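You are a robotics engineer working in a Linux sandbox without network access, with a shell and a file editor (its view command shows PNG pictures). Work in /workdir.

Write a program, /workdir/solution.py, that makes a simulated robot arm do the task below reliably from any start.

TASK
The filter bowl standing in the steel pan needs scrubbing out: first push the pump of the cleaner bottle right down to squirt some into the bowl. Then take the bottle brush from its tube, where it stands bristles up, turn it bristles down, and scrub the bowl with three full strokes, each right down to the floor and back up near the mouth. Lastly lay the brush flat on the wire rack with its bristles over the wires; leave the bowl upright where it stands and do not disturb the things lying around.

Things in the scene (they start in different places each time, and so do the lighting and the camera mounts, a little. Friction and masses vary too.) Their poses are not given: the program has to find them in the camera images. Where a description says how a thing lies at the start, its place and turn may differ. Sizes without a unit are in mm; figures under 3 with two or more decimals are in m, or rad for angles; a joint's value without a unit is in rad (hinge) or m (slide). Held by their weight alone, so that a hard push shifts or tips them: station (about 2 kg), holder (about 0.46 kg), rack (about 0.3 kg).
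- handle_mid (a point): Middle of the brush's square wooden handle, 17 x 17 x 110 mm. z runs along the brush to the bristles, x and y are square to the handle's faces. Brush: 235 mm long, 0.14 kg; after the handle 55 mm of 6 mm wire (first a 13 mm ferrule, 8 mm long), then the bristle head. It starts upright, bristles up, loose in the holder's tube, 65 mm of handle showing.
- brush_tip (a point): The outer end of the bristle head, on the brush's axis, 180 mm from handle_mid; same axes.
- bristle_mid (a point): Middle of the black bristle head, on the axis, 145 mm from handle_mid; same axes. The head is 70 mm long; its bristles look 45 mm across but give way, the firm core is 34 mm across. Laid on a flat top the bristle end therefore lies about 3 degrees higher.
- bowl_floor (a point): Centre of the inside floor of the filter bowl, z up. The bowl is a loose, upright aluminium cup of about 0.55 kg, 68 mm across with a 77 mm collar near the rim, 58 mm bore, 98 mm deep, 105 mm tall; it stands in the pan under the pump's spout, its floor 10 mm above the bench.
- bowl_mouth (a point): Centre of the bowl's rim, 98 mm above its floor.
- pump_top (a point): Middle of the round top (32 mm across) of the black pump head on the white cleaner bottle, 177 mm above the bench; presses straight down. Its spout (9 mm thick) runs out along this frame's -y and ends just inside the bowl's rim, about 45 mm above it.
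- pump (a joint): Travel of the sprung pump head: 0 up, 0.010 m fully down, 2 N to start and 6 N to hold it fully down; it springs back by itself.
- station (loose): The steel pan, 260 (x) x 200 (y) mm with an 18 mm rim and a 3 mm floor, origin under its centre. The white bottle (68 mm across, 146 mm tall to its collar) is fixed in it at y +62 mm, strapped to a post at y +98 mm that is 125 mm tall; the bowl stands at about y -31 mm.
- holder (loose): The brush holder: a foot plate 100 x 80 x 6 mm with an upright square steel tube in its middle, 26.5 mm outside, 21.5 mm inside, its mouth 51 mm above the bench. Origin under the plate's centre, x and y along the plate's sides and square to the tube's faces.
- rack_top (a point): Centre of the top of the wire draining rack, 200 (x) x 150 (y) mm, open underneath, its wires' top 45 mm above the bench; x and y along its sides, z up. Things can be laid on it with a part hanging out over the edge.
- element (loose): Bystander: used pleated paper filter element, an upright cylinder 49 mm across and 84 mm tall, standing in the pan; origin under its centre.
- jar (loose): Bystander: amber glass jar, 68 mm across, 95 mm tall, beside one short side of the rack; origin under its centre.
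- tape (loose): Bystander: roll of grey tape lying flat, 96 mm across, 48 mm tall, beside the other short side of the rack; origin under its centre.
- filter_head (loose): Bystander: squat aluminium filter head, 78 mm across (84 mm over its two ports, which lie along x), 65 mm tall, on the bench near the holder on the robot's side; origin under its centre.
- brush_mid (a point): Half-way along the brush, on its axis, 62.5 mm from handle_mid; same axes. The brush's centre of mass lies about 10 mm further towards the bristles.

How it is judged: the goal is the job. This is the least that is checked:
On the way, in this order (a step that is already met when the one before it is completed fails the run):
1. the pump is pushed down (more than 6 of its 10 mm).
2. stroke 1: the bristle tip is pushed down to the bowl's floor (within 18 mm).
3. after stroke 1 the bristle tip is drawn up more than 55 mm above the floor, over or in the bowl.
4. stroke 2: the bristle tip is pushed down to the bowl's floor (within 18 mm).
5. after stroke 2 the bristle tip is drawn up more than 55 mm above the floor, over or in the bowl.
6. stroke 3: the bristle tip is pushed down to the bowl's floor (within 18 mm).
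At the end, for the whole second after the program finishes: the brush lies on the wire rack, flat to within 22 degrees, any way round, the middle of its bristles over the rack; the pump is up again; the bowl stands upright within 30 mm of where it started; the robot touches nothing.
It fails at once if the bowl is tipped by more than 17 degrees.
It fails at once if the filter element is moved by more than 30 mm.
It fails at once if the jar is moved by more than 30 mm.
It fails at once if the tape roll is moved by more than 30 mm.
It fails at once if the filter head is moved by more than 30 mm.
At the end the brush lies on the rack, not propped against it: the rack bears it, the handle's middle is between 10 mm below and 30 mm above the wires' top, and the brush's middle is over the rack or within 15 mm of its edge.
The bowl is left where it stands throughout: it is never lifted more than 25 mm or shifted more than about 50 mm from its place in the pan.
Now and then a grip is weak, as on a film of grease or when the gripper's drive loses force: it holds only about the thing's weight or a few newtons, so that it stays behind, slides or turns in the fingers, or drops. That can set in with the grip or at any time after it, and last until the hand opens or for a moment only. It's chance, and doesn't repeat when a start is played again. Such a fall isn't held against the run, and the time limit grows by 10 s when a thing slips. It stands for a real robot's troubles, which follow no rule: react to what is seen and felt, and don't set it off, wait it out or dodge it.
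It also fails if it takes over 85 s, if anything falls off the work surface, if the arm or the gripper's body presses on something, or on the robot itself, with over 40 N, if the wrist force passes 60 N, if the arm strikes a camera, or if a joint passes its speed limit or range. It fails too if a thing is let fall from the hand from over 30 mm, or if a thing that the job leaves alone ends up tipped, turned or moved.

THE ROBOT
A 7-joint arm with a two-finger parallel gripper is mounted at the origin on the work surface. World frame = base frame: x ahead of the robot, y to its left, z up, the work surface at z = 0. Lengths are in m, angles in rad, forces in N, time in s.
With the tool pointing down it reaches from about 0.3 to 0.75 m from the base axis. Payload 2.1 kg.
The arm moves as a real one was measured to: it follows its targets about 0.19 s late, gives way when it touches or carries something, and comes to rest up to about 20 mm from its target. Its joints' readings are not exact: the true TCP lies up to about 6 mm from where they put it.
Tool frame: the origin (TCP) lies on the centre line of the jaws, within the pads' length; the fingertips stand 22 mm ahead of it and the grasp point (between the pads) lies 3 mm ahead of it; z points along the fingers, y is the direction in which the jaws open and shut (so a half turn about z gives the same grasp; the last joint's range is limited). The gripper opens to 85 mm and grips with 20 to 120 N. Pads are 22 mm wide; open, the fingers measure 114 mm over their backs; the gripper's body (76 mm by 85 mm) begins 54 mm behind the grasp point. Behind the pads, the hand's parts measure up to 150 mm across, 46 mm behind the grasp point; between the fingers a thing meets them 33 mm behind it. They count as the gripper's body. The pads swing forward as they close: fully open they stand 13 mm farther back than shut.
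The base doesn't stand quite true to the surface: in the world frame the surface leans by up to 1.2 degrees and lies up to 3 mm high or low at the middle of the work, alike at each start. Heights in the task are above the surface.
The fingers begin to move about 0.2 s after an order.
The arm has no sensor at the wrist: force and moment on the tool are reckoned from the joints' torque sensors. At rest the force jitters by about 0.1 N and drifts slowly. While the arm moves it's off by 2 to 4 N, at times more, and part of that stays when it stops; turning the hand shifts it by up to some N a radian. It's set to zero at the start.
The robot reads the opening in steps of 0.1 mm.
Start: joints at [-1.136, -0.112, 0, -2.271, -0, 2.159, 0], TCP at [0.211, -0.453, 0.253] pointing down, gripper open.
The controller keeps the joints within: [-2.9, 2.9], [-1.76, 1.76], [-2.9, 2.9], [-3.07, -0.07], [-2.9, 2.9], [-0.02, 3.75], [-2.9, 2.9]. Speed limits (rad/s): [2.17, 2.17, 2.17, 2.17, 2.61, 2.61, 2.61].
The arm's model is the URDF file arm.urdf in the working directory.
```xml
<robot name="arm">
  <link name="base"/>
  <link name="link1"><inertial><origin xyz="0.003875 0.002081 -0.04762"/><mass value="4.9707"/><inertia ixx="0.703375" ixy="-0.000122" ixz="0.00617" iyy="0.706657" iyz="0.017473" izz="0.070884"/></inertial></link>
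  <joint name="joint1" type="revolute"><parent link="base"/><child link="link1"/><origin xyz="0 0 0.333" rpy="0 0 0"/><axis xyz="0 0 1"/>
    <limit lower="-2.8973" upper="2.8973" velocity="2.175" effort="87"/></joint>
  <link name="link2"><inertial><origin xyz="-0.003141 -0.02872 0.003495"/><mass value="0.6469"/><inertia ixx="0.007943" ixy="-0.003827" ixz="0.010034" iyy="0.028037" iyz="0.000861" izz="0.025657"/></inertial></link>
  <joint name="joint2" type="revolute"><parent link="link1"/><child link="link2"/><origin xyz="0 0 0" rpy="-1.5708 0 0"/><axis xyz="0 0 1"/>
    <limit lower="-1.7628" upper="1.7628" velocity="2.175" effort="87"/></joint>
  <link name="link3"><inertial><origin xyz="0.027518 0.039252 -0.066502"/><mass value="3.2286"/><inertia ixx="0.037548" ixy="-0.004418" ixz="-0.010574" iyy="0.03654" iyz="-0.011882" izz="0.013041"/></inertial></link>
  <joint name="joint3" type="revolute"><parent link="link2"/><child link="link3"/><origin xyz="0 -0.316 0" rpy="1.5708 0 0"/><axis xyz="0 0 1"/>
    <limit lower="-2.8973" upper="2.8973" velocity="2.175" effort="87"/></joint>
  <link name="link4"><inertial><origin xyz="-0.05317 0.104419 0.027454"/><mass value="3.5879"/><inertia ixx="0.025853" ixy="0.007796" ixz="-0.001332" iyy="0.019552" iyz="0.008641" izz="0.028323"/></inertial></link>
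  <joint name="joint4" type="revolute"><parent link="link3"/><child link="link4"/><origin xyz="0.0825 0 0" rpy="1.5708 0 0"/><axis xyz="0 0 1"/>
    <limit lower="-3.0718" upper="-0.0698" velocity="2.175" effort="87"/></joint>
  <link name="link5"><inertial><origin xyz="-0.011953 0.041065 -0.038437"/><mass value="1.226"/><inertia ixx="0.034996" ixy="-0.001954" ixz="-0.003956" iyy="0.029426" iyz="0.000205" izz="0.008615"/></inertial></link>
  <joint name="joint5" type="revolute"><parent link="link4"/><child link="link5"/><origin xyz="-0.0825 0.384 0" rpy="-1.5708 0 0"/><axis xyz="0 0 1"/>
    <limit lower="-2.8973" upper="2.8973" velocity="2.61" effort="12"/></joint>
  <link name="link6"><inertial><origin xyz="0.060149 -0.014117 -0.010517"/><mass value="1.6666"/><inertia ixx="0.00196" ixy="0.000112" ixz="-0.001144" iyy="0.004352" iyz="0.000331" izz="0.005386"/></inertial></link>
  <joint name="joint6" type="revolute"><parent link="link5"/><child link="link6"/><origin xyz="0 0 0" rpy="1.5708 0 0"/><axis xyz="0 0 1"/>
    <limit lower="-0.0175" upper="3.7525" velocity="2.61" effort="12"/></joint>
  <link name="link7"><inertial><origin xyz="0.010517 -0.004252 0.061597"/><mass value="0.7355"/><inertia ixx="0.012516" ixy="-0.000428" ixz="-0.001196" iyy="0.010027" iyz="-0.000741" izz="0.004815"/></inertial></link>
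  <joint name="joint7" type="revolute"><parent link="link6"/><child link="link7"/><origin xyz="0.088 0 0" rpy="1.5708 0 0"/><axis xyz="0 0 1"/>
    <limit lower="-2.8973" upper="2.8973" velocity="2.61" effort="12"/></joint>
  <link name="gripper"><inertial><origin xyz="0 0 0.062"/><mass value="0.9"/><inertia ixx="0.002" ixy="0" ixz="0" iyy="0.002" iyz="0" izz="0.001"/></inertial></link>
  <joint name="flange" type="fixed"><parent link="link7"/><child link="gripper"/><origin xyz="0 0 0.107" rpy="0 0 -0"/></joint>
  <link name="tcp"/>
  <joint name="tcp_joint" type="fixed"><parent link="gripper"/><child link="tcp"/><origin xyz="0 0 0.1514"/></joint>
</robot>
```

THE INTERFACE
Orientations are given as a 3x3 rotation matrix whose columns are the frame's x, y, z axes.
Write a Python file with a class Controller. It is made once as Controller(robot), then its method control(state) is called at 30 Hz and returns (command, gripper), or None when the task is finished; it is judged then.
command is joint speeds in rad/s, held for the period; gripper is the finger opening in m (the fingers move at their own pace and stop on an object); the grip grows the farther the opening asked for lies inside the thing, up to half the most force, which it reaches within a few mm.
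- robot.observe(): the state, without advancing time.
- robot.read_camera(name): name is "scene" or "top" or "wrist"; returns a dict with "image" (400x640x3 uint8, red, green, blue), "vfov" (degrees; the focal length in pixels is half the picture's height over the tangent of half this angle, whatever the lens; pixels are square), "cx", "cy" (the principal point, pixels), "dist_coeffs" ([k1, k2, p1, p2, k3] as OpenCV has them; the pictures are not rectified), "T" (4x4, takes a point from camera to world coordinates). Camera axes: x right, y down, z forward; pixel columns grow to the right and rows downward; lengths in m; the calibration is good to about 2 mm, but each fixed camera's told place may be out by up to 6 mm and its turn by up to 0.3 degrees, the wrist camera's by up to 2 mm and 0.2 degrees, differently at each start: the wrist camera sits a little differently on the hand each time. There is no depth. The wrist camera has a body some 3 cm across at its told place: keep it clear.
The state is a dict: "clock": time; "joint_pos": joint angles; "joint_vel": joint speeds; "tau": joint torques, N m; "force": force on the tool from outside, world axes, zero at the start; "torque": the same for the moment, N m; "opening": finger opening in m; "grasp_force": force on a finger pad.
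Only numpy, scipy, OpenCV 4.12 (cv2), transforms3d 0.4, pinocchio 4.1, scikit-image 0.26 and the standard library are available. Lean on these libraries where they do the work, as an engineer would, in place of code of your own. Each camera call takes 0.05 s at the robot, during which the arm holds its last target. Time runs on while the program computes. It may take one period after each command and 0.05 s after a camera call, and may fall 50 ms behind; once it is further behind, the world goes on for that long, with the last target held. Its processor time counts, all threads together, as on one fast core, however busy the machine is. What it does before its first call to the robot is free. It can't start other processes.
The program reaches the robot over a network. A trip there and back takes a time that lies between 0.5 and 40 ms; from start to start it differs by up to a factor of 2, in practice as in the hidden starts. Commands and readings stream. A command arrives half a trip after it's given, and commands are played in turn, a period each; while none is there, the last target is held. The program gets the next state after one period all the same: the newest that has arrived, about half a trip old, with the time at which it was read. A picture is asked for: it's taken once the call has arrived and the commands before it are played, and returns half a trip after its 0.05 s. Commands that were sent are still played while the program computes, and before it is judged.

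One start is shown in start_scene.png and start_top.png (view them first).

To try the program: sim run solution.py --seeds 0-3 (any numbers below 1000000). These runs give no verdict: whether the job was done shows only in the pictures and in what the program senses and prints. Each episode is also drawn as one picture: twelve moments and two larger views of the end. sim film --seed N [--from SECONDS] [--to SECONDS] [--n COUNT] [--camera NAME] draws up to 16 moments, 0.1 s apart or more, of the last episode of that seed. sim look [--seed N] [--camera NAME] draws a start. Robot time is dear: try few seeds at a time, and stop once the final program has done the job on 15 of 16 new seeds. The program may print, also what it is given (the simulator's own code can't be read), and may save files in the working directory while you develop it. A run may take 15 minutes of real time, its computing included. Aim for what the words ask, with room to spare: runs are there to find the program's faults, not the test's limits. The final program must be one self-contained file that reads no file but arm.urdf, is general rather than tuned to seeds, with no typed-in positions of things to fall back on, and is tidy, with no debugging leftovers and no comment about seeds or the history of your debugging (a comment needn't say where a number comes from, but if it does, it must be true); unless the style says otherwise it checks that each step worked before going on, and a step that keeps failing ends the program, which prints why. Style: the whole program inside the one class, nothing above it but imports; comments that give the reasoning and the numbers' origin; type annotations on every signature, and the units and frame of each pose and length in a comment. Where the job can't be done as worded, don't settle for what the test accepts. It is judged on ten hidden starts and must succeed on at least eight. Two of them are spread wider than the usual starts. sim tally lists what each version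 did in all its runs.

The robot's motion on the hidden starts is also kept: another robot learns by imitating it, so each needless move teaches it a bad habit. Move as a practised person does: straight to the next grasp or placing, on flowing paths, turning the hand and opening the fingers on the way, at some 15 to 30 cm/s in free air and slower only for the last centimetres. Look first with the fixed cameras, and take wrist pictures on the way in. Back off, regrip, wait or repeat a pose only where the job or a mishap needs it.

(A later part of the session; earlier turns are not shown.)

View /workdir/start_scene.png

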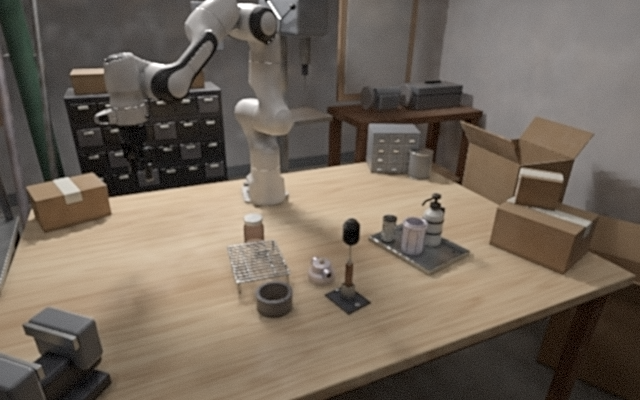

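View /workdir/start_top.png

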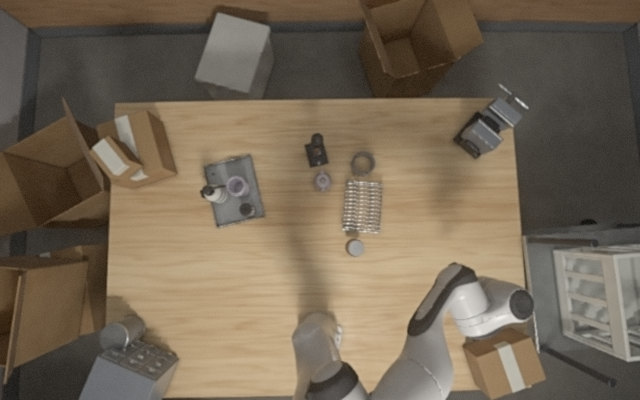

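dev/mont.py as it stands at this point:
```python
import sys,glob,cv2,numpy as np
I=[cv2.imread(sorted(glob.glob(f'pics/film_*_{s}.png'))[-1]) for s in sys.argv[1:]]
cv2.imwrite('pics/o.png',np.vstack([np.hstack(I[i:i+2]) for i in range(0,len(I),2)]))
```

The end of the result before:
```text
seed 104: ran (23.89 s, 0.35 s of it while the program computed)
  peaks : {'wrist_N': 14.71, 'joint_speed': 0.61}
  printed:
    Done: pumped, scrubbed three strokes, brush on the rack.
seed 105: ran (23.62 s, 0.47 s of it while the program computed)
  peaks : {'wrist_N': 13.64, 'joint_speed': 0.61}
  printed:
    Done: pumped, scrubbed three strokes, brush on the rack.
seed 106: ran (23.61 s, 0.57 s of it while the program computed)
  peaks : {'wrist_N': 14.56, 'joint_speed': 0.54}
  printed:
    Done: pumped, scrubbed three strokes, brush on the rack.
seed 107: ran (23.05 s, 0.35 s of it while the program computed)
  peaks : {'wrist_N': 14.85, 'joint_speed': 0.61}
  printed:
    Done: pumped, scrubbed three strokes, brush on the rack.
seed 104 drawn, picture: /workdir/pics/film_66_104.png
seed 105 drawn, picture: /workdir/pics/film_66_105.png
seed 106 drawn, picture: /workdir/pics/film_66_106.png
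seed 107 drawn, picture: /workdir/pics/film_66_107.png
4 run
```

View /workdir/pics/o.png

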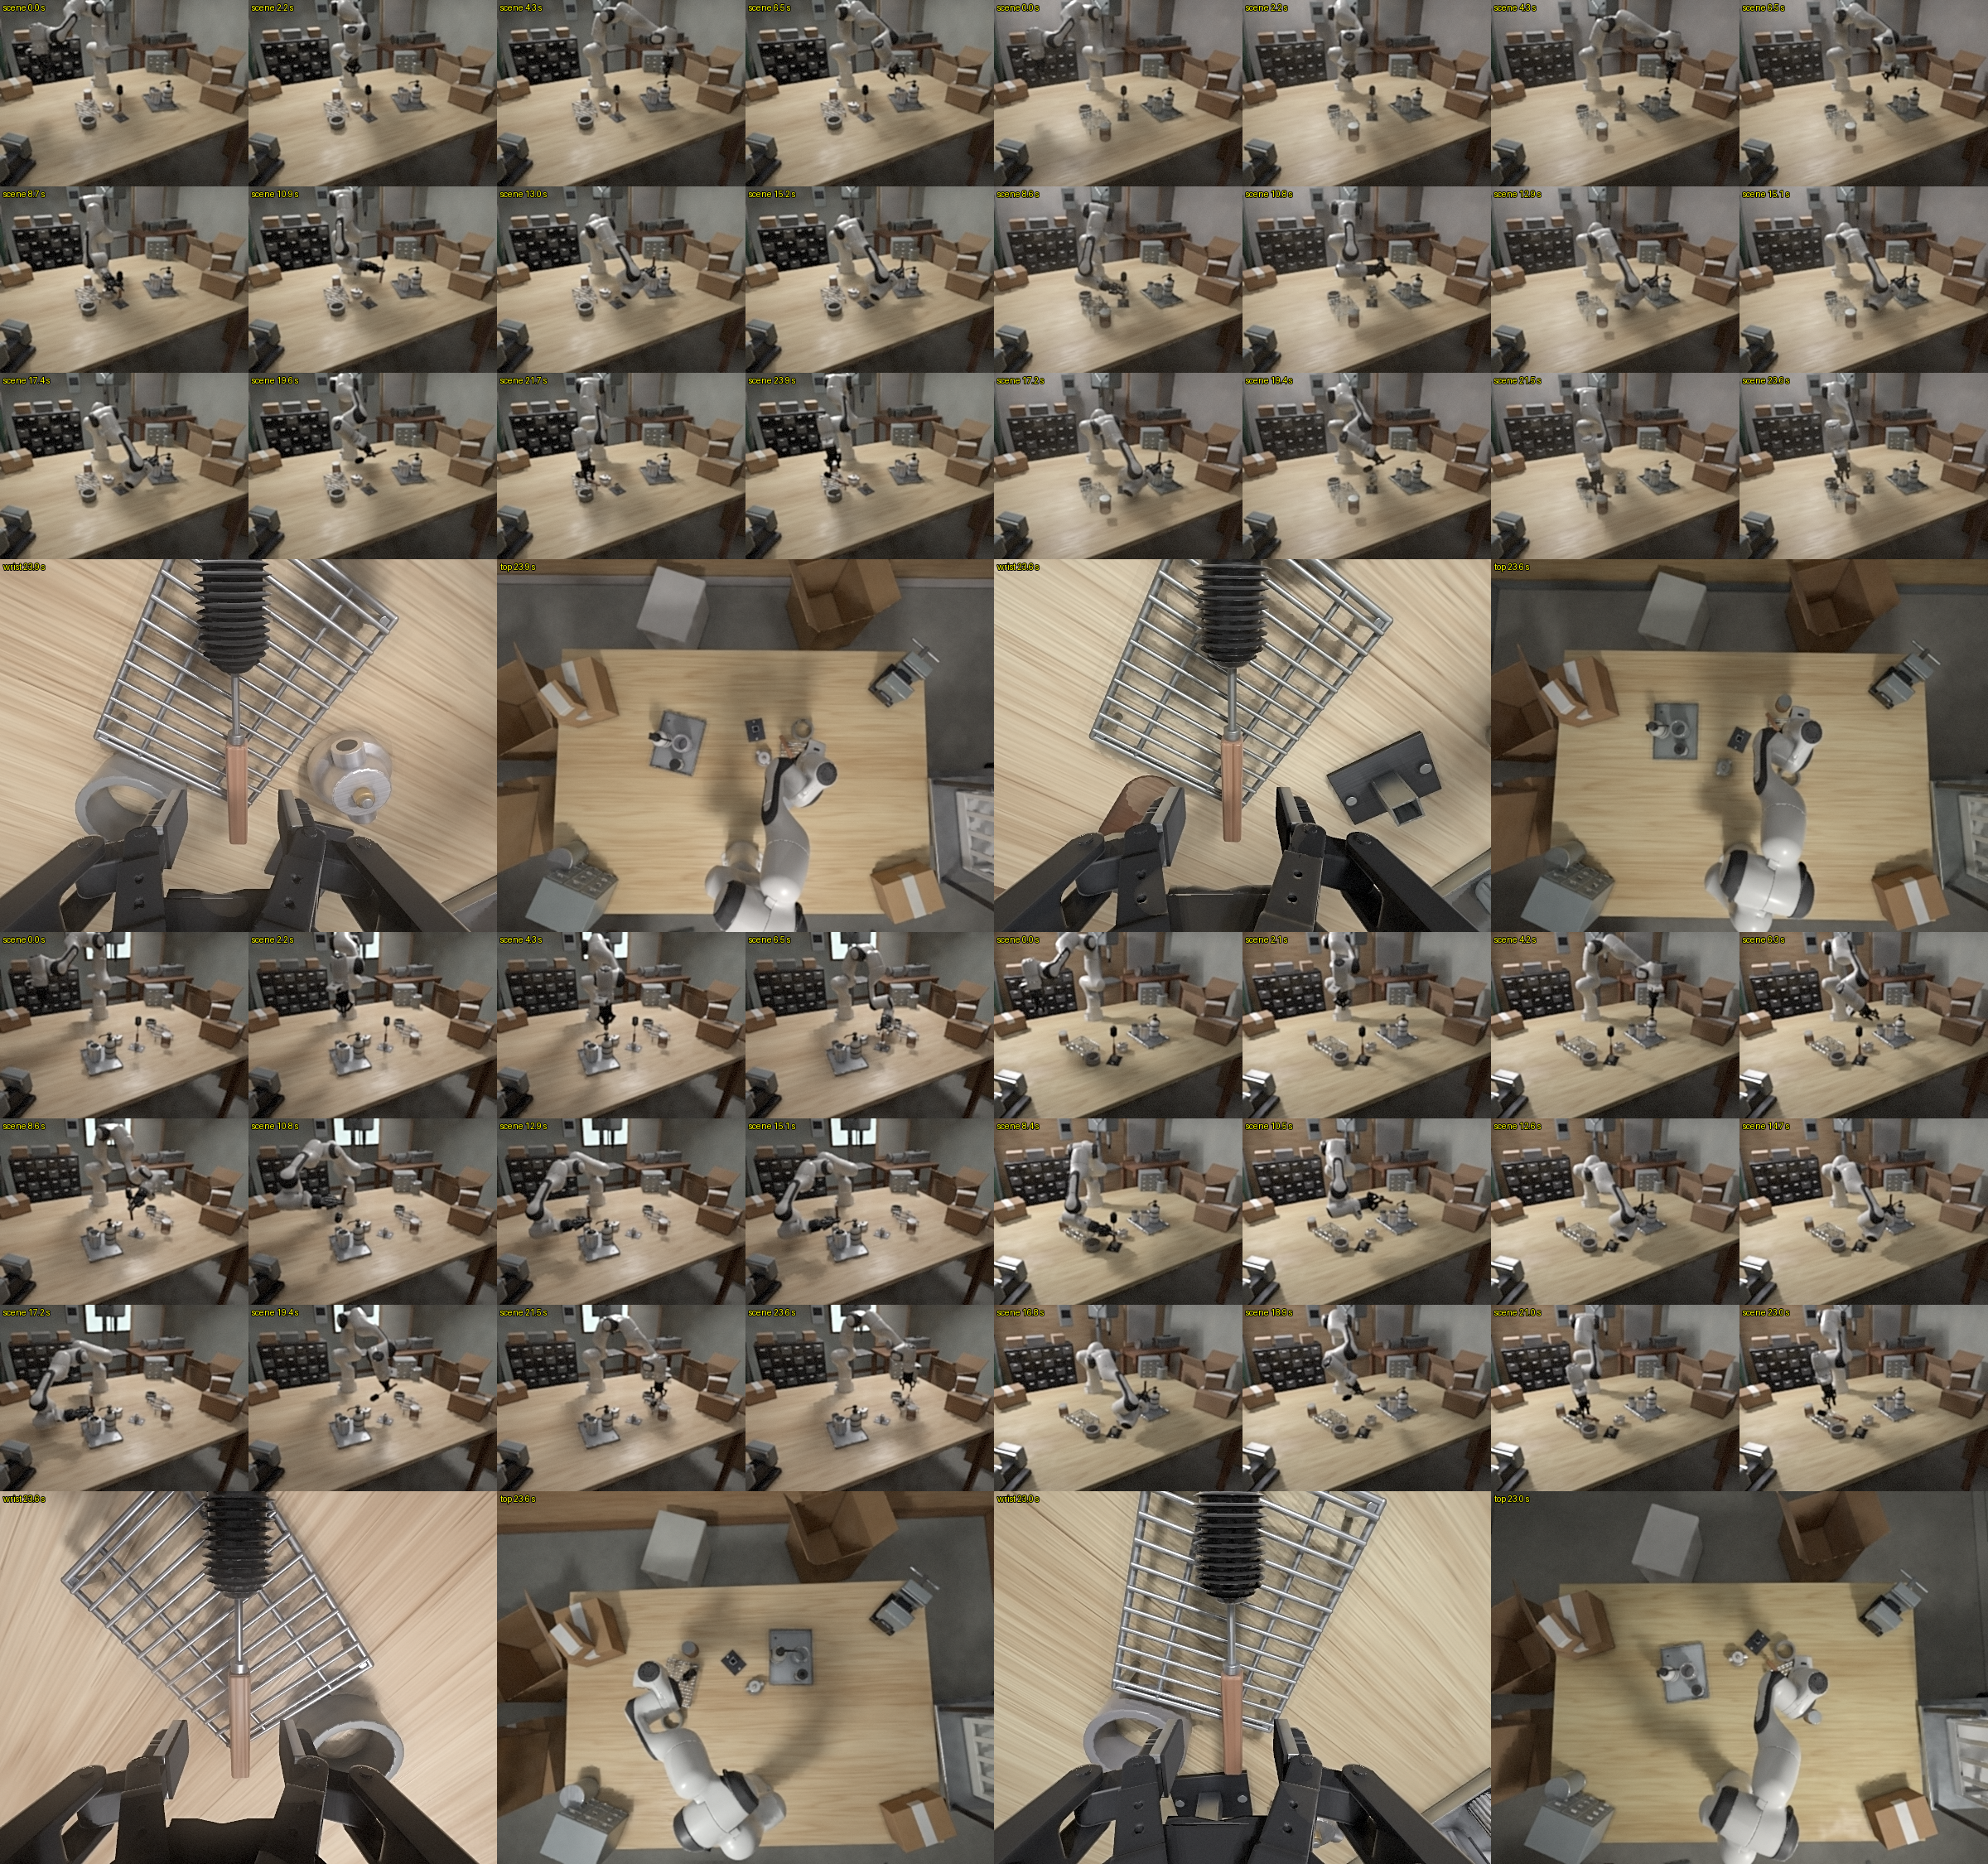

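```bash
cd /workdir && sim run solution.py --seeds 108-111 | tee -a dev/final.txt | sed 's/(forces smoothed.*limit)//'; python dev/mont.py 108 109 110 111
```

View /workdir/pics/o.png

```text
seed 108: ran (23.91 s, 0.67 s of it while the program computed)
  peaks : {'wrist_N': 15.04, 'joint_speed': 0.61}
  printed:
    Done: pumped, scrubbed three strokes, brush on the rack.
seed 109: ran (22.96 s, 0.62 s of it while the program computed)
  peaks : {'wrist_N': 15.85, 'joint_speed': 0.8}
  printed:
    Done: pumped, scrubbed three strokes, brush on the rack.
seed 110: ran (22.99 s, 0.42 s of it while the program computed)
  peaks : {'wrist_N': 13.94, 'joint_speed': 0.61}
  printed:
    Done: pumped, scrubbed three strokes, brush on the rack.
seed 111: ran (23.82 s, 0.36 s of it while the program computed)
  peaks : {'wrist_N': 14.88, 'joint_speed': 0.6}
  printed:
    Done: pumped, scrubbed three strokes, brush on the rack.
seed 108 drawn, picture: /workdir/pics/film_70_108.png
seed 109 drawn, picture: /workdir/pics/film_70_109.png
seed 110 drawn, picture: /workdir/pics/film_70_110.png
seed 111 drawn, picture: /workdir/pics/film_70_111.png
4 run
```

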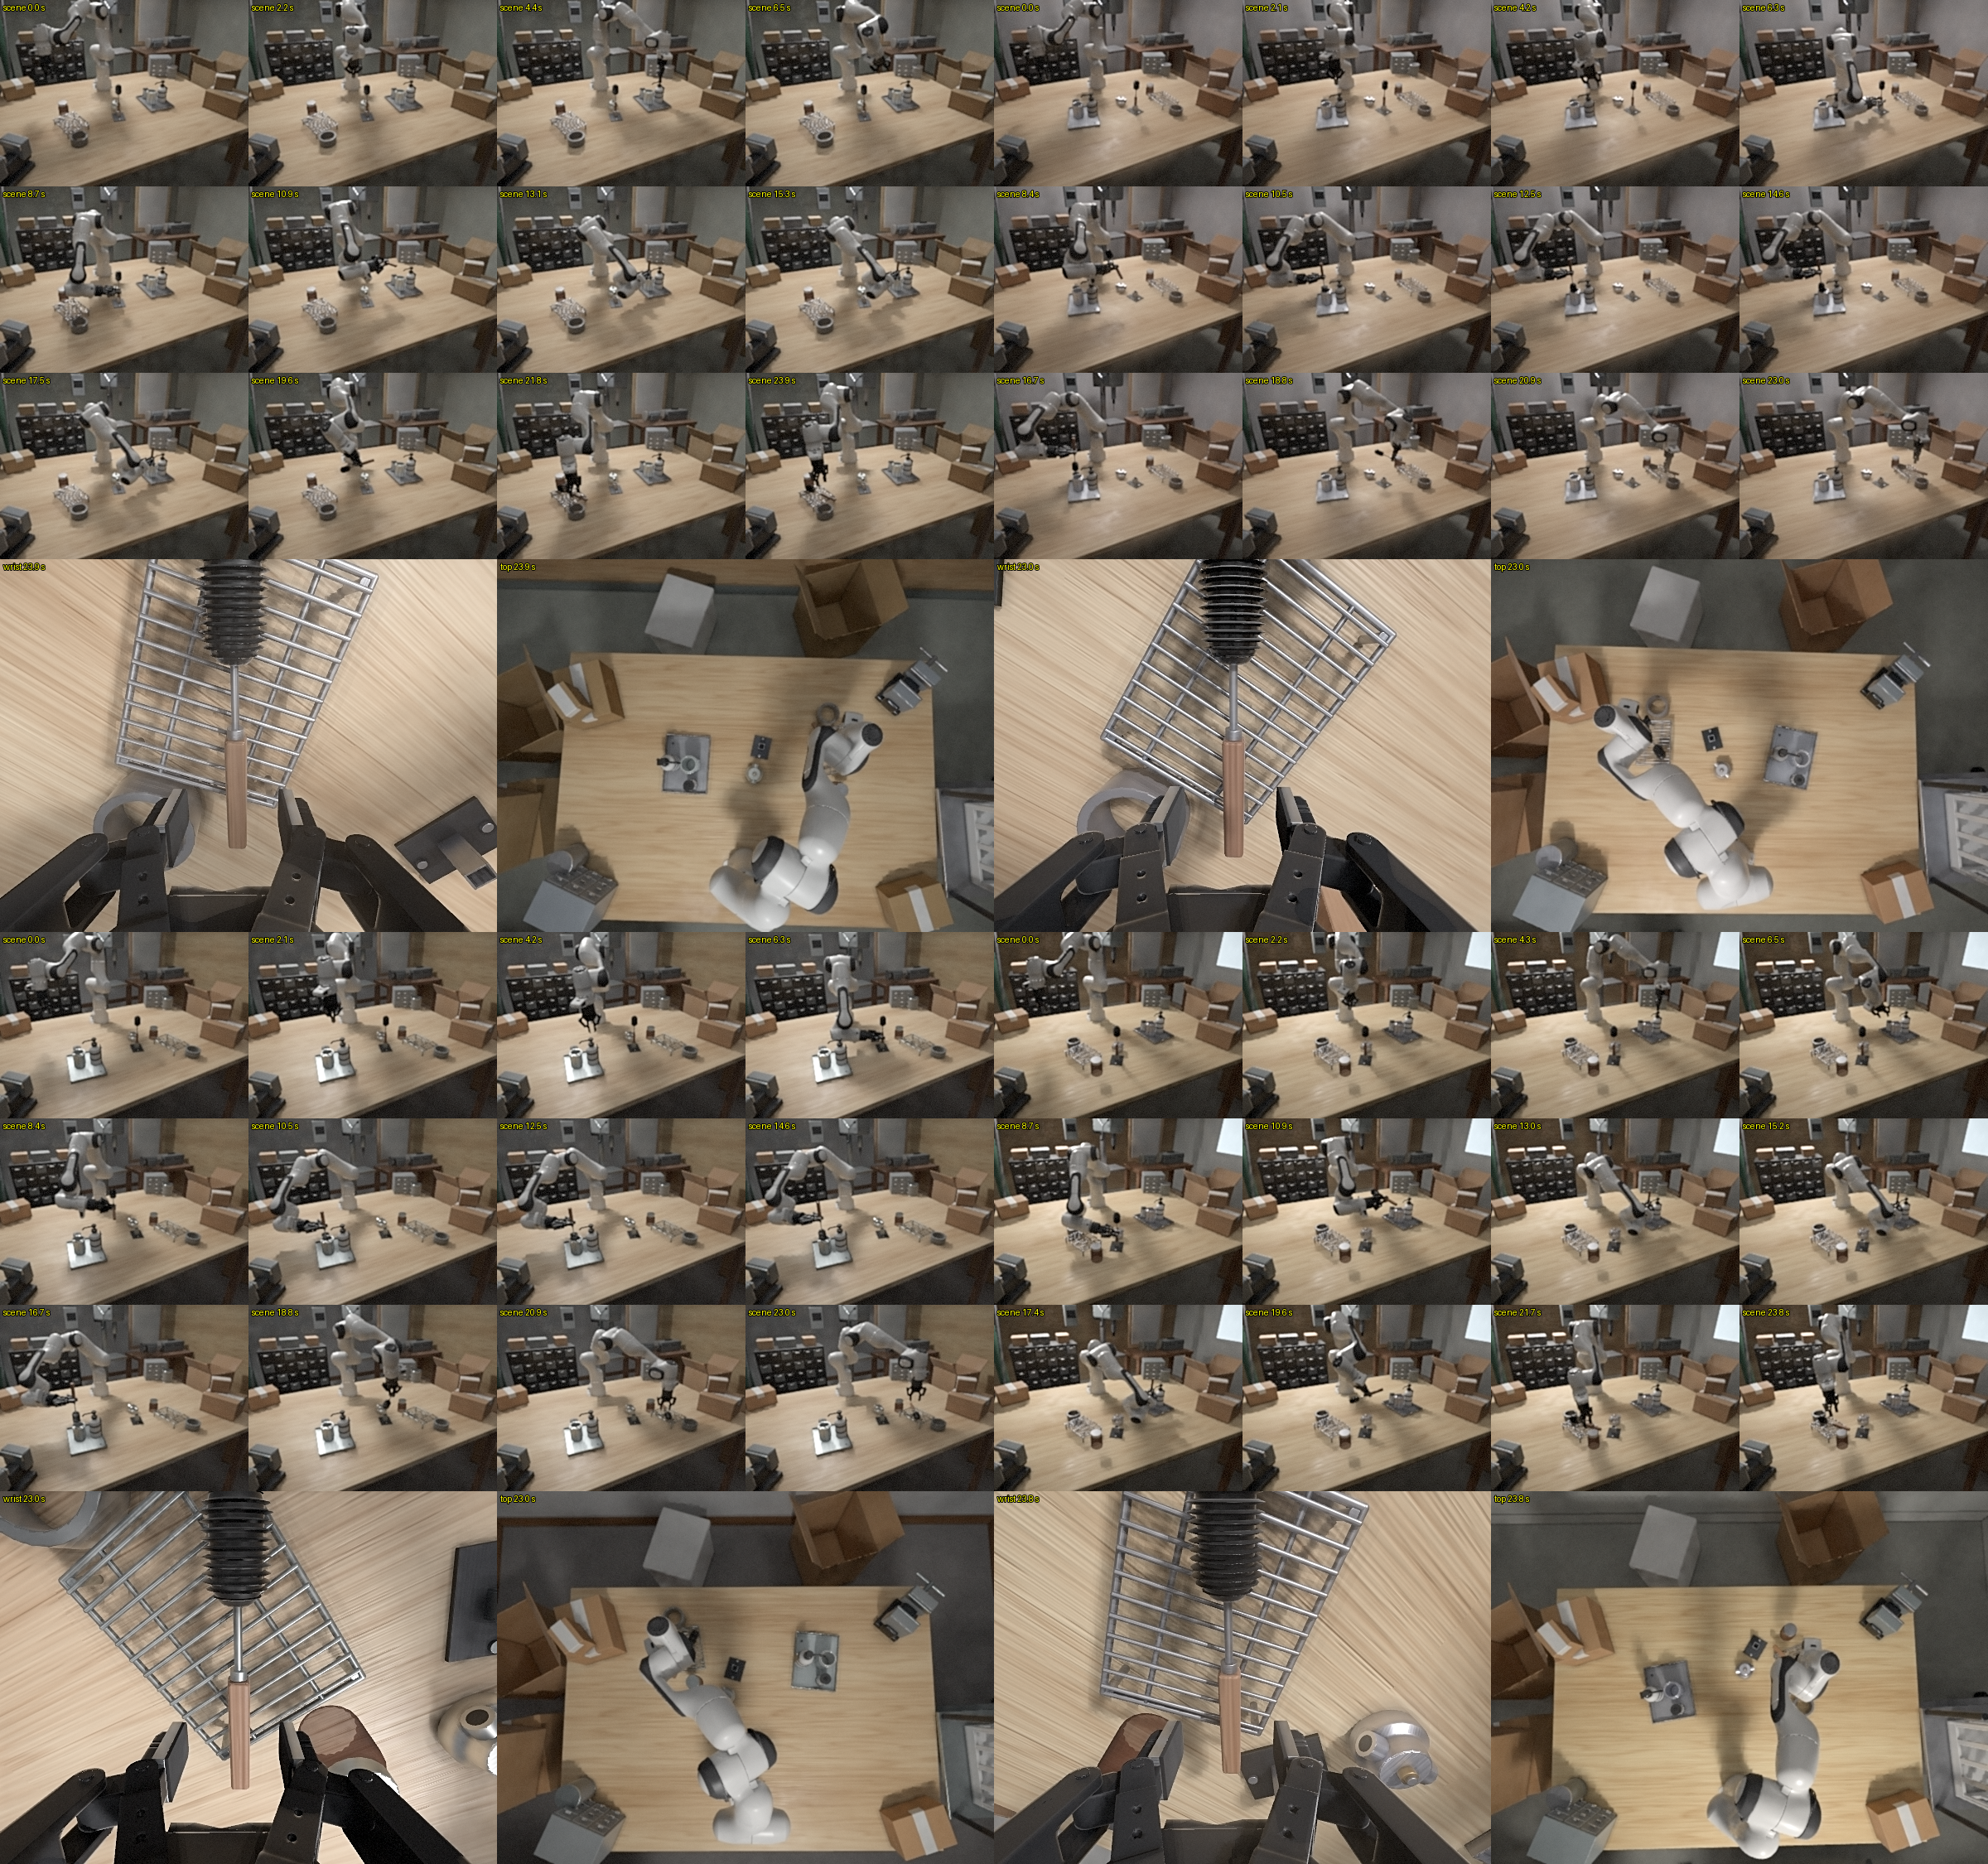

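```bash
cd /workdir && sim run solution.py --seeds 112-115 | tee -a dev/final.txt | sed 's/(forces smoothed.*limit)//'; python dev/mont.py 112 113 114 115; md5sum solution.py; sim tally | cut -c1-220 | tail -45; grep -E "^seed [0-9]+:|INJECT|Done|Stopped" dev/history.txt | cut -c1-90 | awk '/^seed/{printf "\n"}{printf "%s |",$0}' | grep INJECT | sed 's/  */ /g' | cut -c1-190
```

View /workdir/pics/o.png

```text
seed 112: ran (24.68 s, 0.41 s of it while the program computed)
  peaks : {'wrist_N': 14.8, 'joint_speed': 0.54}
  printed:
    Done: pumped, scrubbed three strokes, brush on the rack.
seed 113: ran (22.7 s, 0.32 s of it while the program computed)
  peaks : {'wrist_N': 16.48, 'joint_speed': 0.54}
  printed:
    Done: pumped, scrubbed three strokes, brush on the rack.
seed 114: ran (22.71 s, 0.4 s of it while the program computed)
  peaks : {'wrist_N': 14.29, 'joint_speed': 0.61}
  printed:
    Done: pumped, scrubbed three strokes, brush on the rack.
seed 115: ran (22.4 s, 0.42 s of it while the program computed)
  peaks : {'wrist_N': 15.52, 'joint_speed': 0.61}
  printed:
    Done: pumped, scrubbed three strokes, brush on the rack.
seed 112 drawn, picture: /workdir/pics/film_74_112.png
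seed 113 drawn, picture: /workdir/pics/film_74_113.png
seed 114 drawn, picture: /workdir/pics/film_74_114.png
seed 115 drawn, picture: /workdir/pics/film_74_115.png
4 run
da7574068f03fdf8a885593f2527191c  solution.py
versions 1-12: 47 runs
version 13, dev/run.py: 1 runs, on seeds 8; peak wrist force 14 N, highest fall 198 mm, largest shift of a thing to be left alone 17 mm
version 14, dev/run.py: 1 runs, on seeds 10; peak wrist force 14 N, highest fall 0 mm, largest shift of a thing to be left alone 0 mm
version 15, dev/run.py: 1 runs, on seeds 10; peak wrist force 14 N, highest fall 3 mm, largest shift of a thing to be left alone 0 mm
version 16, dev/run.py: 1 runs, on seeds 1; peak wrist force 17 N, highest fall 0 mm, largest shift of a thing to be left alone 41 mm
version 17, dev/run.py: 1 runs, on seeds 7; peak wrist force 18 N, highest fall 343 mm, largest shift of a thing to be left alone 2 mm
version 18, dev/run.py: 1 runs, on seeds 13; peak wrist force 16 N, highest fall 28 mm, largest shift of a thing to be left alone 3 mm
version 19, dev/run.py: 1 runs, on seeds 13; peak wrist force 24 N, highest fall 240 mm, largest shift of a thing to be left alone 112 mm
version 20, dev/run.py: 1 runs, on seeds 14; peak wrist force 15 N, highest fall 0 mm, largest shift of a thing to be left alone 31 mm
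version 21, dev/run.py: 1 runs, on seeds 13; peak wrist force 16 N, highest fall 92 mm, largest shift of a thing to be left alone 2 mm
version 22, dev/run.py: 1 runs, on seeds 14; peak wrist force 15 N, highest fall 1 mm, largest shift of a thing to be left alone 0 mm
version 23, dev/run.py: 1 runs, on seeds 13; peak wrist force 16 N, highest fall 122 mm, largest shift of a thing to be left alone 12 mm
version 24, solution.py as it stands: 16 runs, on seeds 100-115; peak wrist force 16 N, highest fall 6 mm, largest shift of a thing to be left alone 1 mm
seed 3: ran (23.42 s, 0.36 s of it while the program computed) | 7.7 INJECT lift | Done: pumped, scrubbed three strokes, brush on the rack. |
seed 4: ran (23.91 s, 0.37 s of it while the program computed) | 15.1 INJECT bowl | Done: pumped, scrubbed three strokes, brush on the rack. |
seed 8: ran (31.55 s, 4.91 s of it while the program computed) | 10.9 INJECT flipdrop | Stopped: the brush is nowhere to be seen. |
seed 5: ran (26.23 s, 1.23 s of it while the program computed) | 17.8 INJECT droop | Done: pumped, scrubbed three strokes, brush on the rack. |
seed 5: ran (32.72 s, 1.37 s of it while the program computed) | 7.1 INJECT lift | Done: pumped, scrubbed three strokes, brush on the rack. |
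seed 12: ran (27.1 s, 1.32 s of it while the program computed) | 13.3 INJECT bowl | Done: pumped, scrubbed three strokes, brush on the rack. |
seed 8: ran (38.98 s, 2.02 s of it while the program computed) | 10.9 INJECT flipdrop | Done: pumped, scrubbed three strokes, brush on the rack. |
seed 10: stopped at 22.92 s: the arm or the gripper's body pressed on something with over | 16.9 INJECT bowldrop |
seed 10: ran (30.75 s, 1.73 s of it while the program computed) | 16.9 INJECT bowldrop | Done: pumped, scrubbed three strokes, brush on the rack. |
seed 1: ran (32.47 s, 1.15 s of it while the program computed) | 7.0 INJECT lift | Done: pumped, scrubbed three strokes, brush on the rack. |
seed 7: ran (28.5 s, 1.18 s of it while the program computed) | 17.7 INJECT carrydrop | Done: pumped, scrubbed three strokes, brush on the rack. |
seed 13: ran (16.87 s, 1.81 s of it while the program computed) | 10.1 INJECT slide | Stopped: something holds the arm back. |
seed 13: ran (40.71 s, 3.81 s of it while the program computed) | 10.1 INJECT slide | Stopped: the brush does not get down to the bowl's floor. |
seed 14: ran (16.16 s, 1.22 s of it while the program computed) | 7.4 INJECT lift | Stopped: the hand has no room to grip the brush. |
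seed 13: ran (17.51 s, 1.6 s of it while the program computed) | 10.0 INJECT slide | Stopped: the hand has no room to grip the brush. |
seed 14: ran (38.93 s, 1.87 s of it while the program computed) | 7.4 INJECT lift | Done: pumped, scrubbed three strokes, brush on the rack. |
seed 13: ran (37.88 s, 2.69 s of it while the program computed) | 10.2 INJECT slide | Done: pumped, scrubbed three strokes, brush on the rack. |
```

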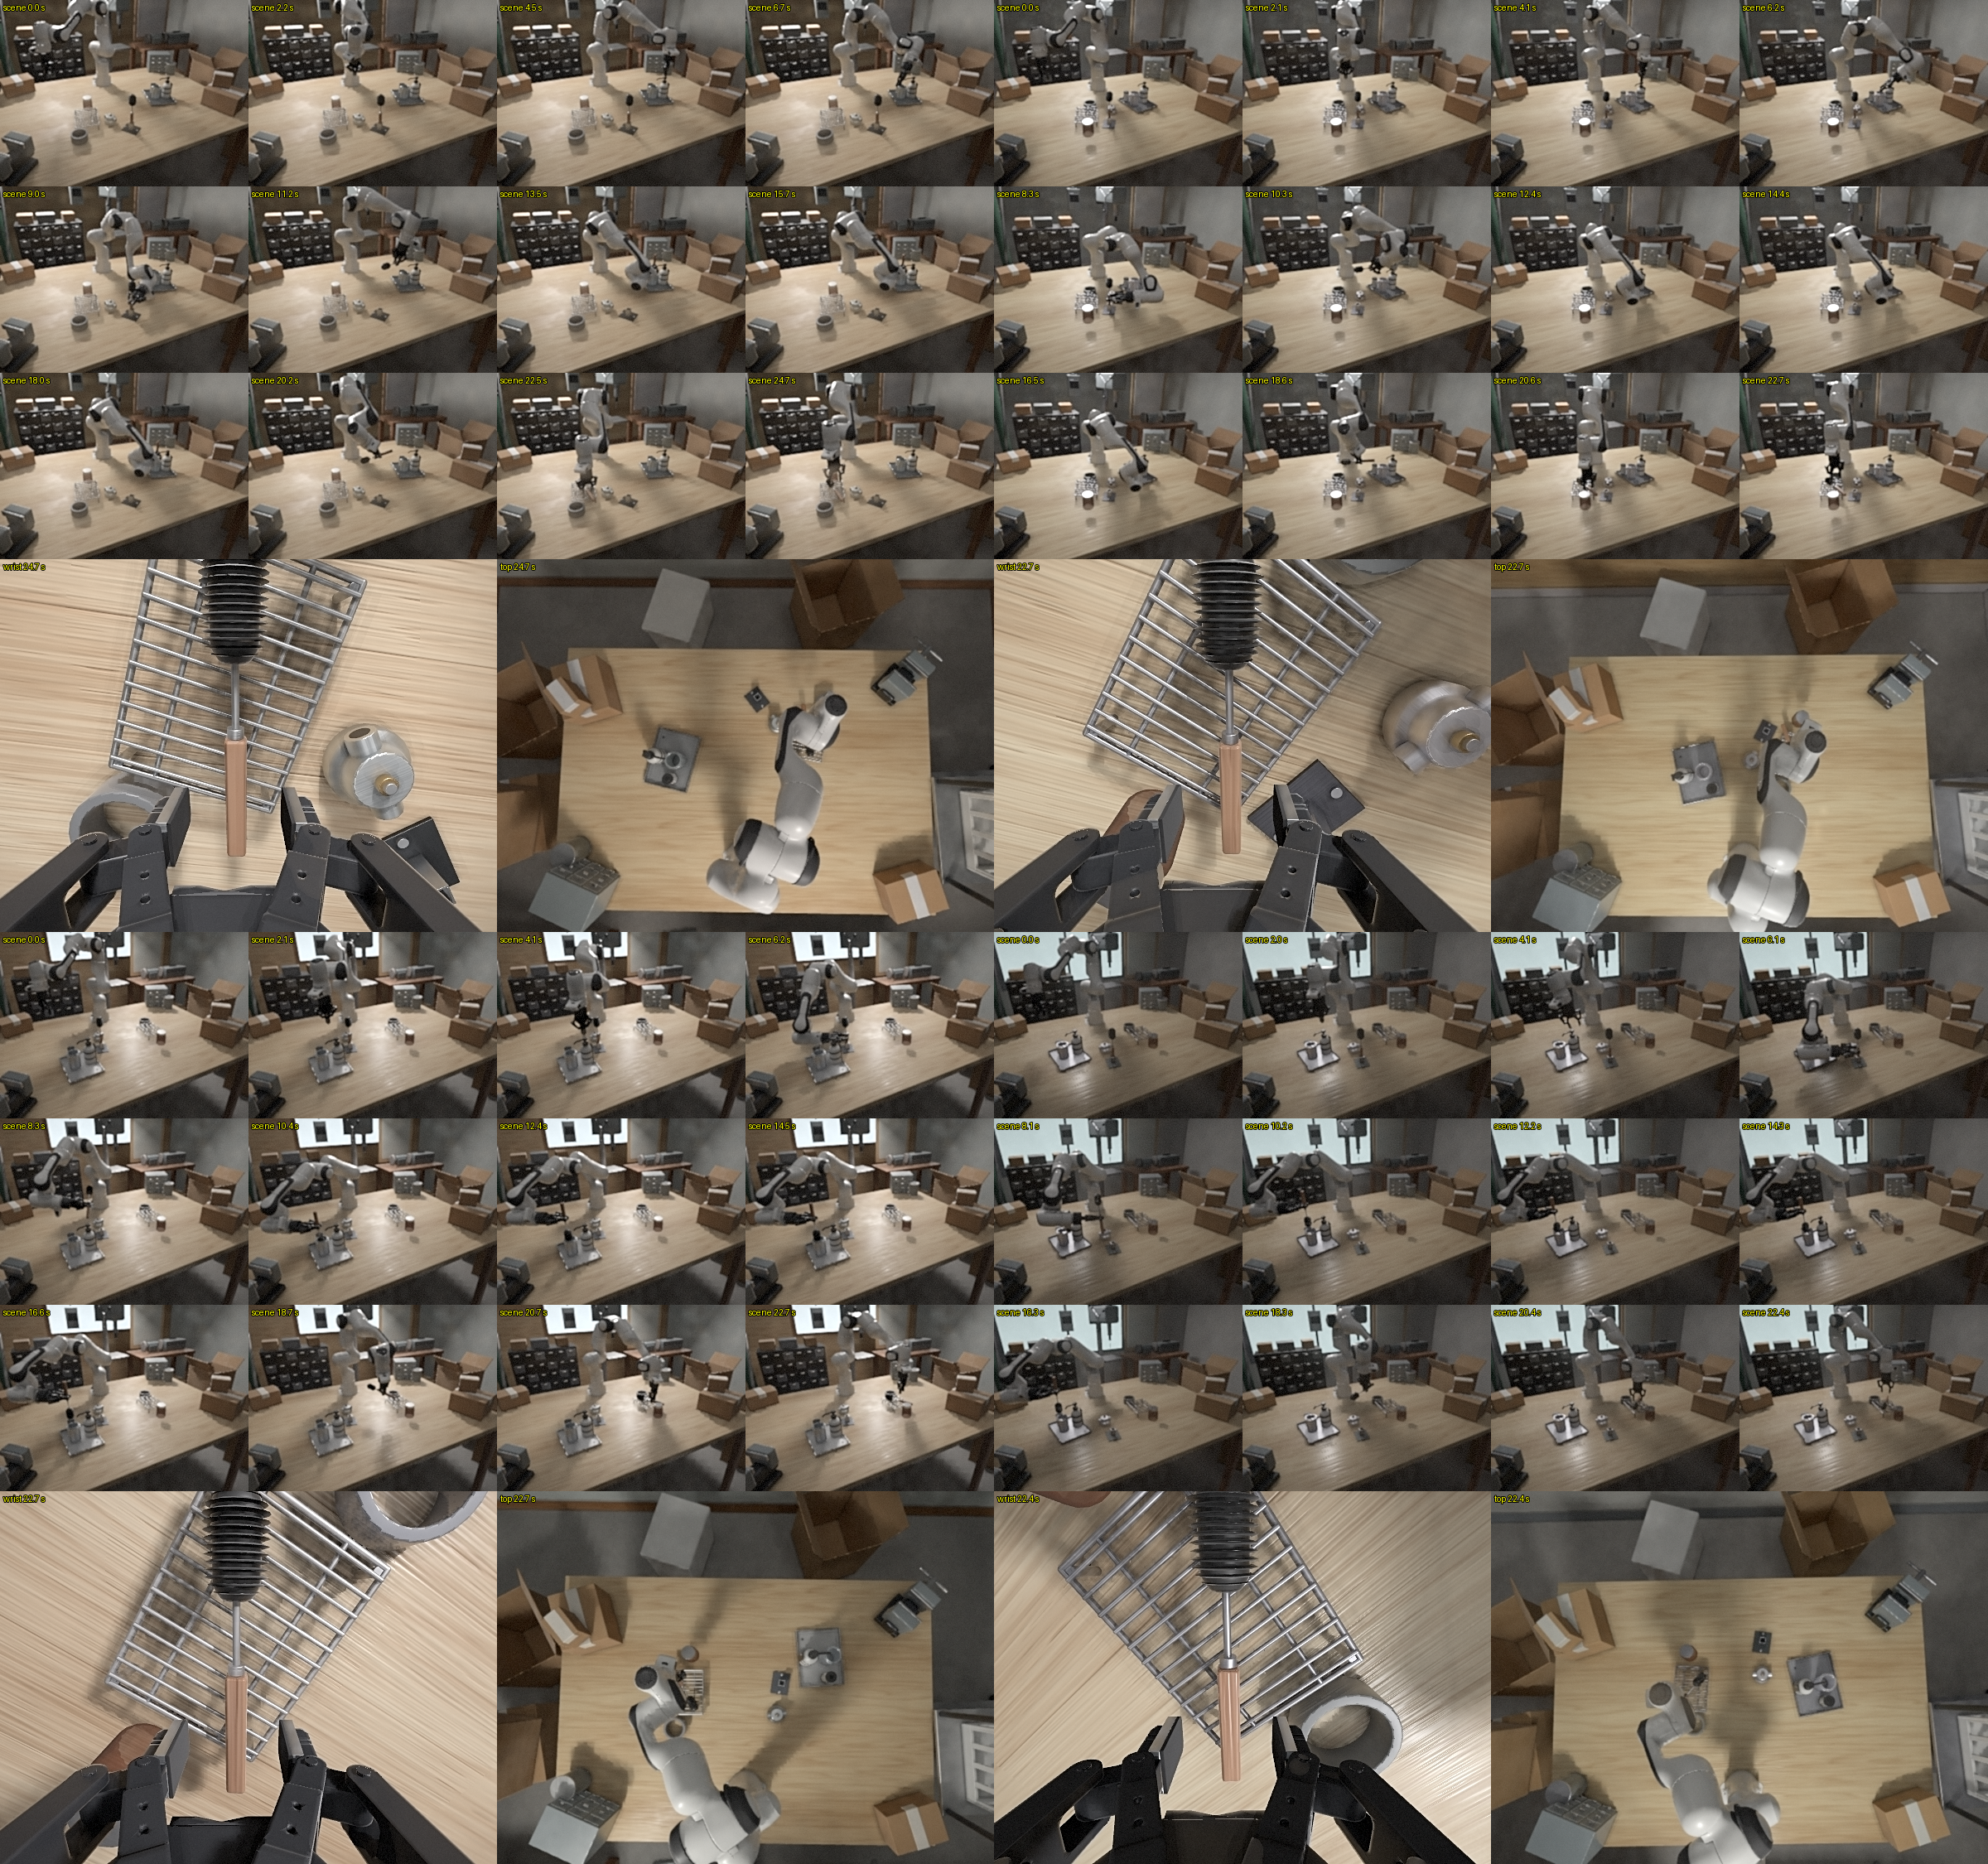

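```bash
cd /workdir && f=$(sim film --seed 1 --from 6.8 --to 10.1 --n 12 --camera scene | awk '{print $2}'); python -c "
import cv2;cv2.imwrite('pics/o.png',cv2.resize(cv2.imread('$f'),None,fx=1.65,fy=1.65,interpolation=cv2.INTER_CUBIC))"
```

View /workdir/pics/o.png

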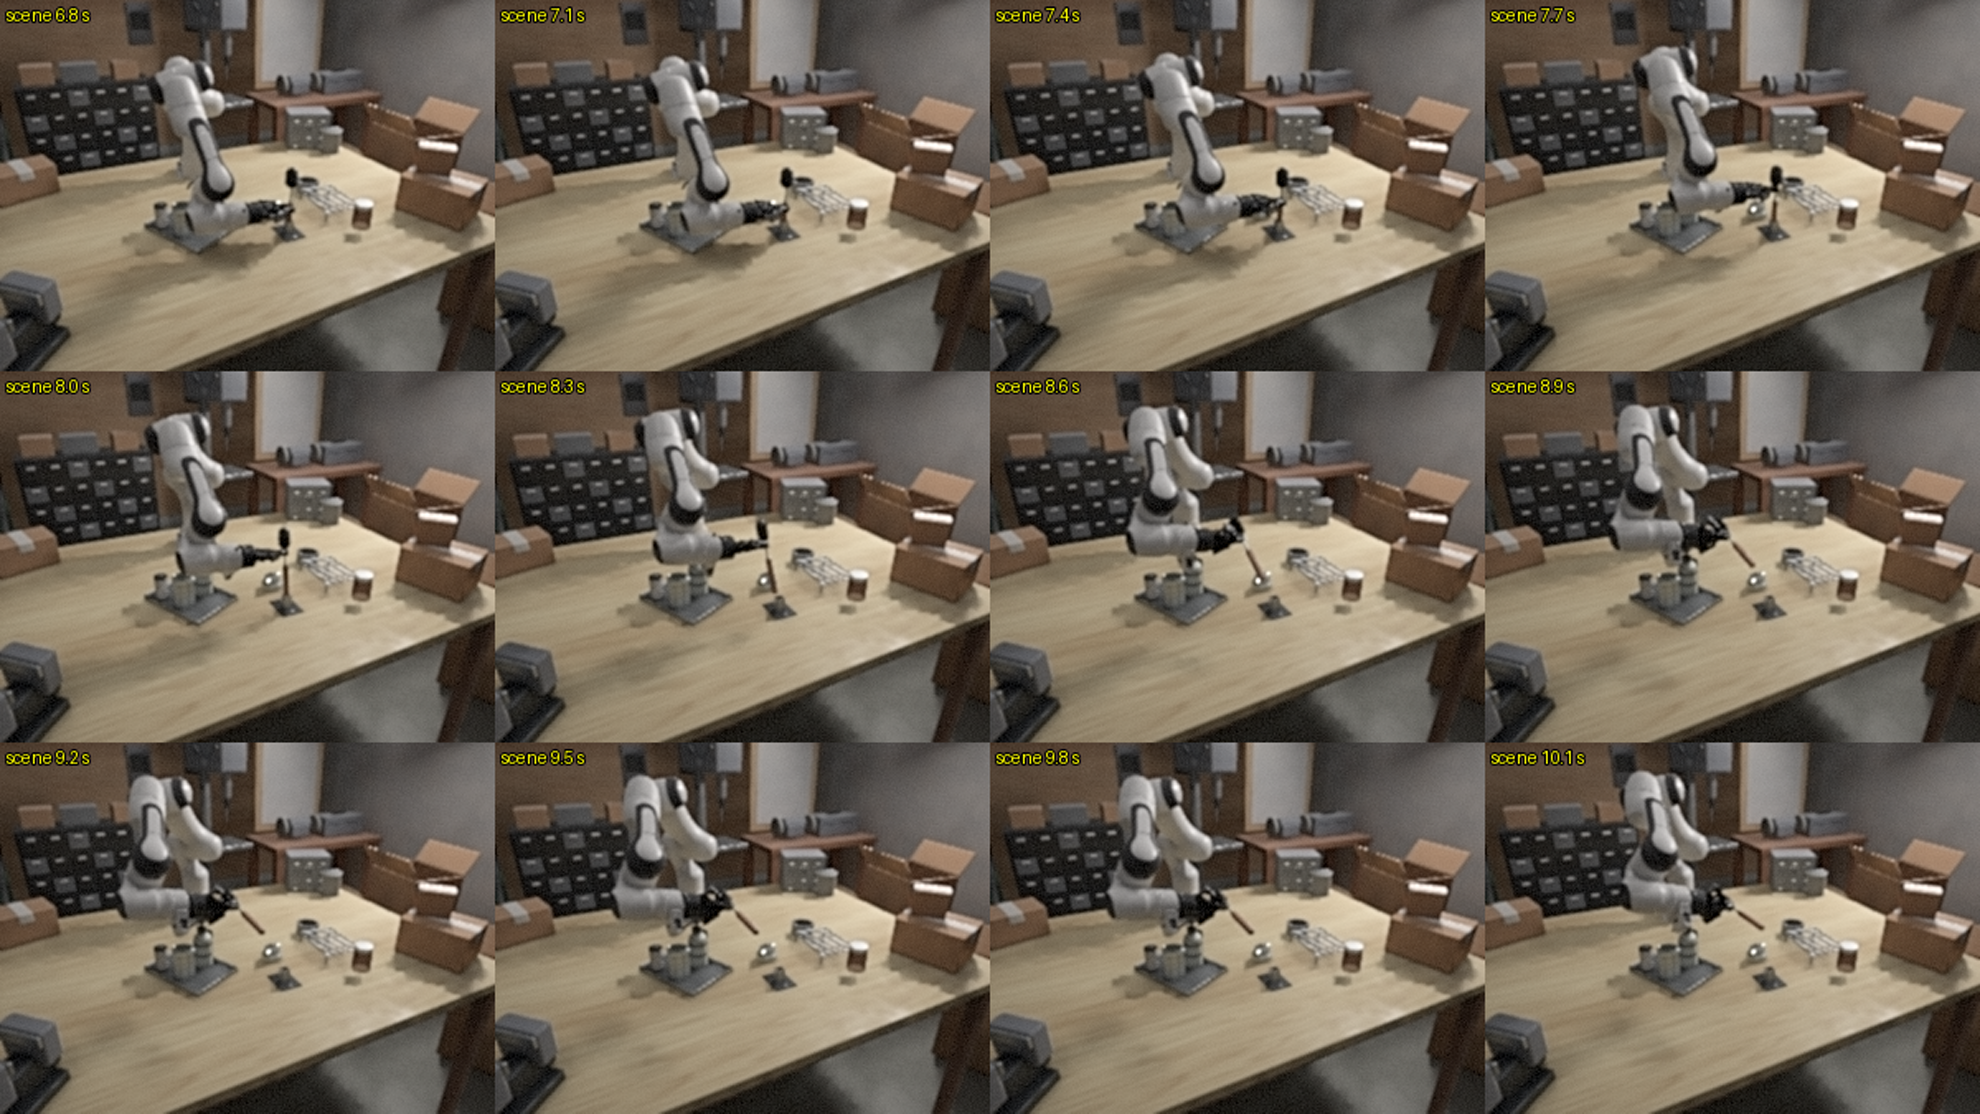

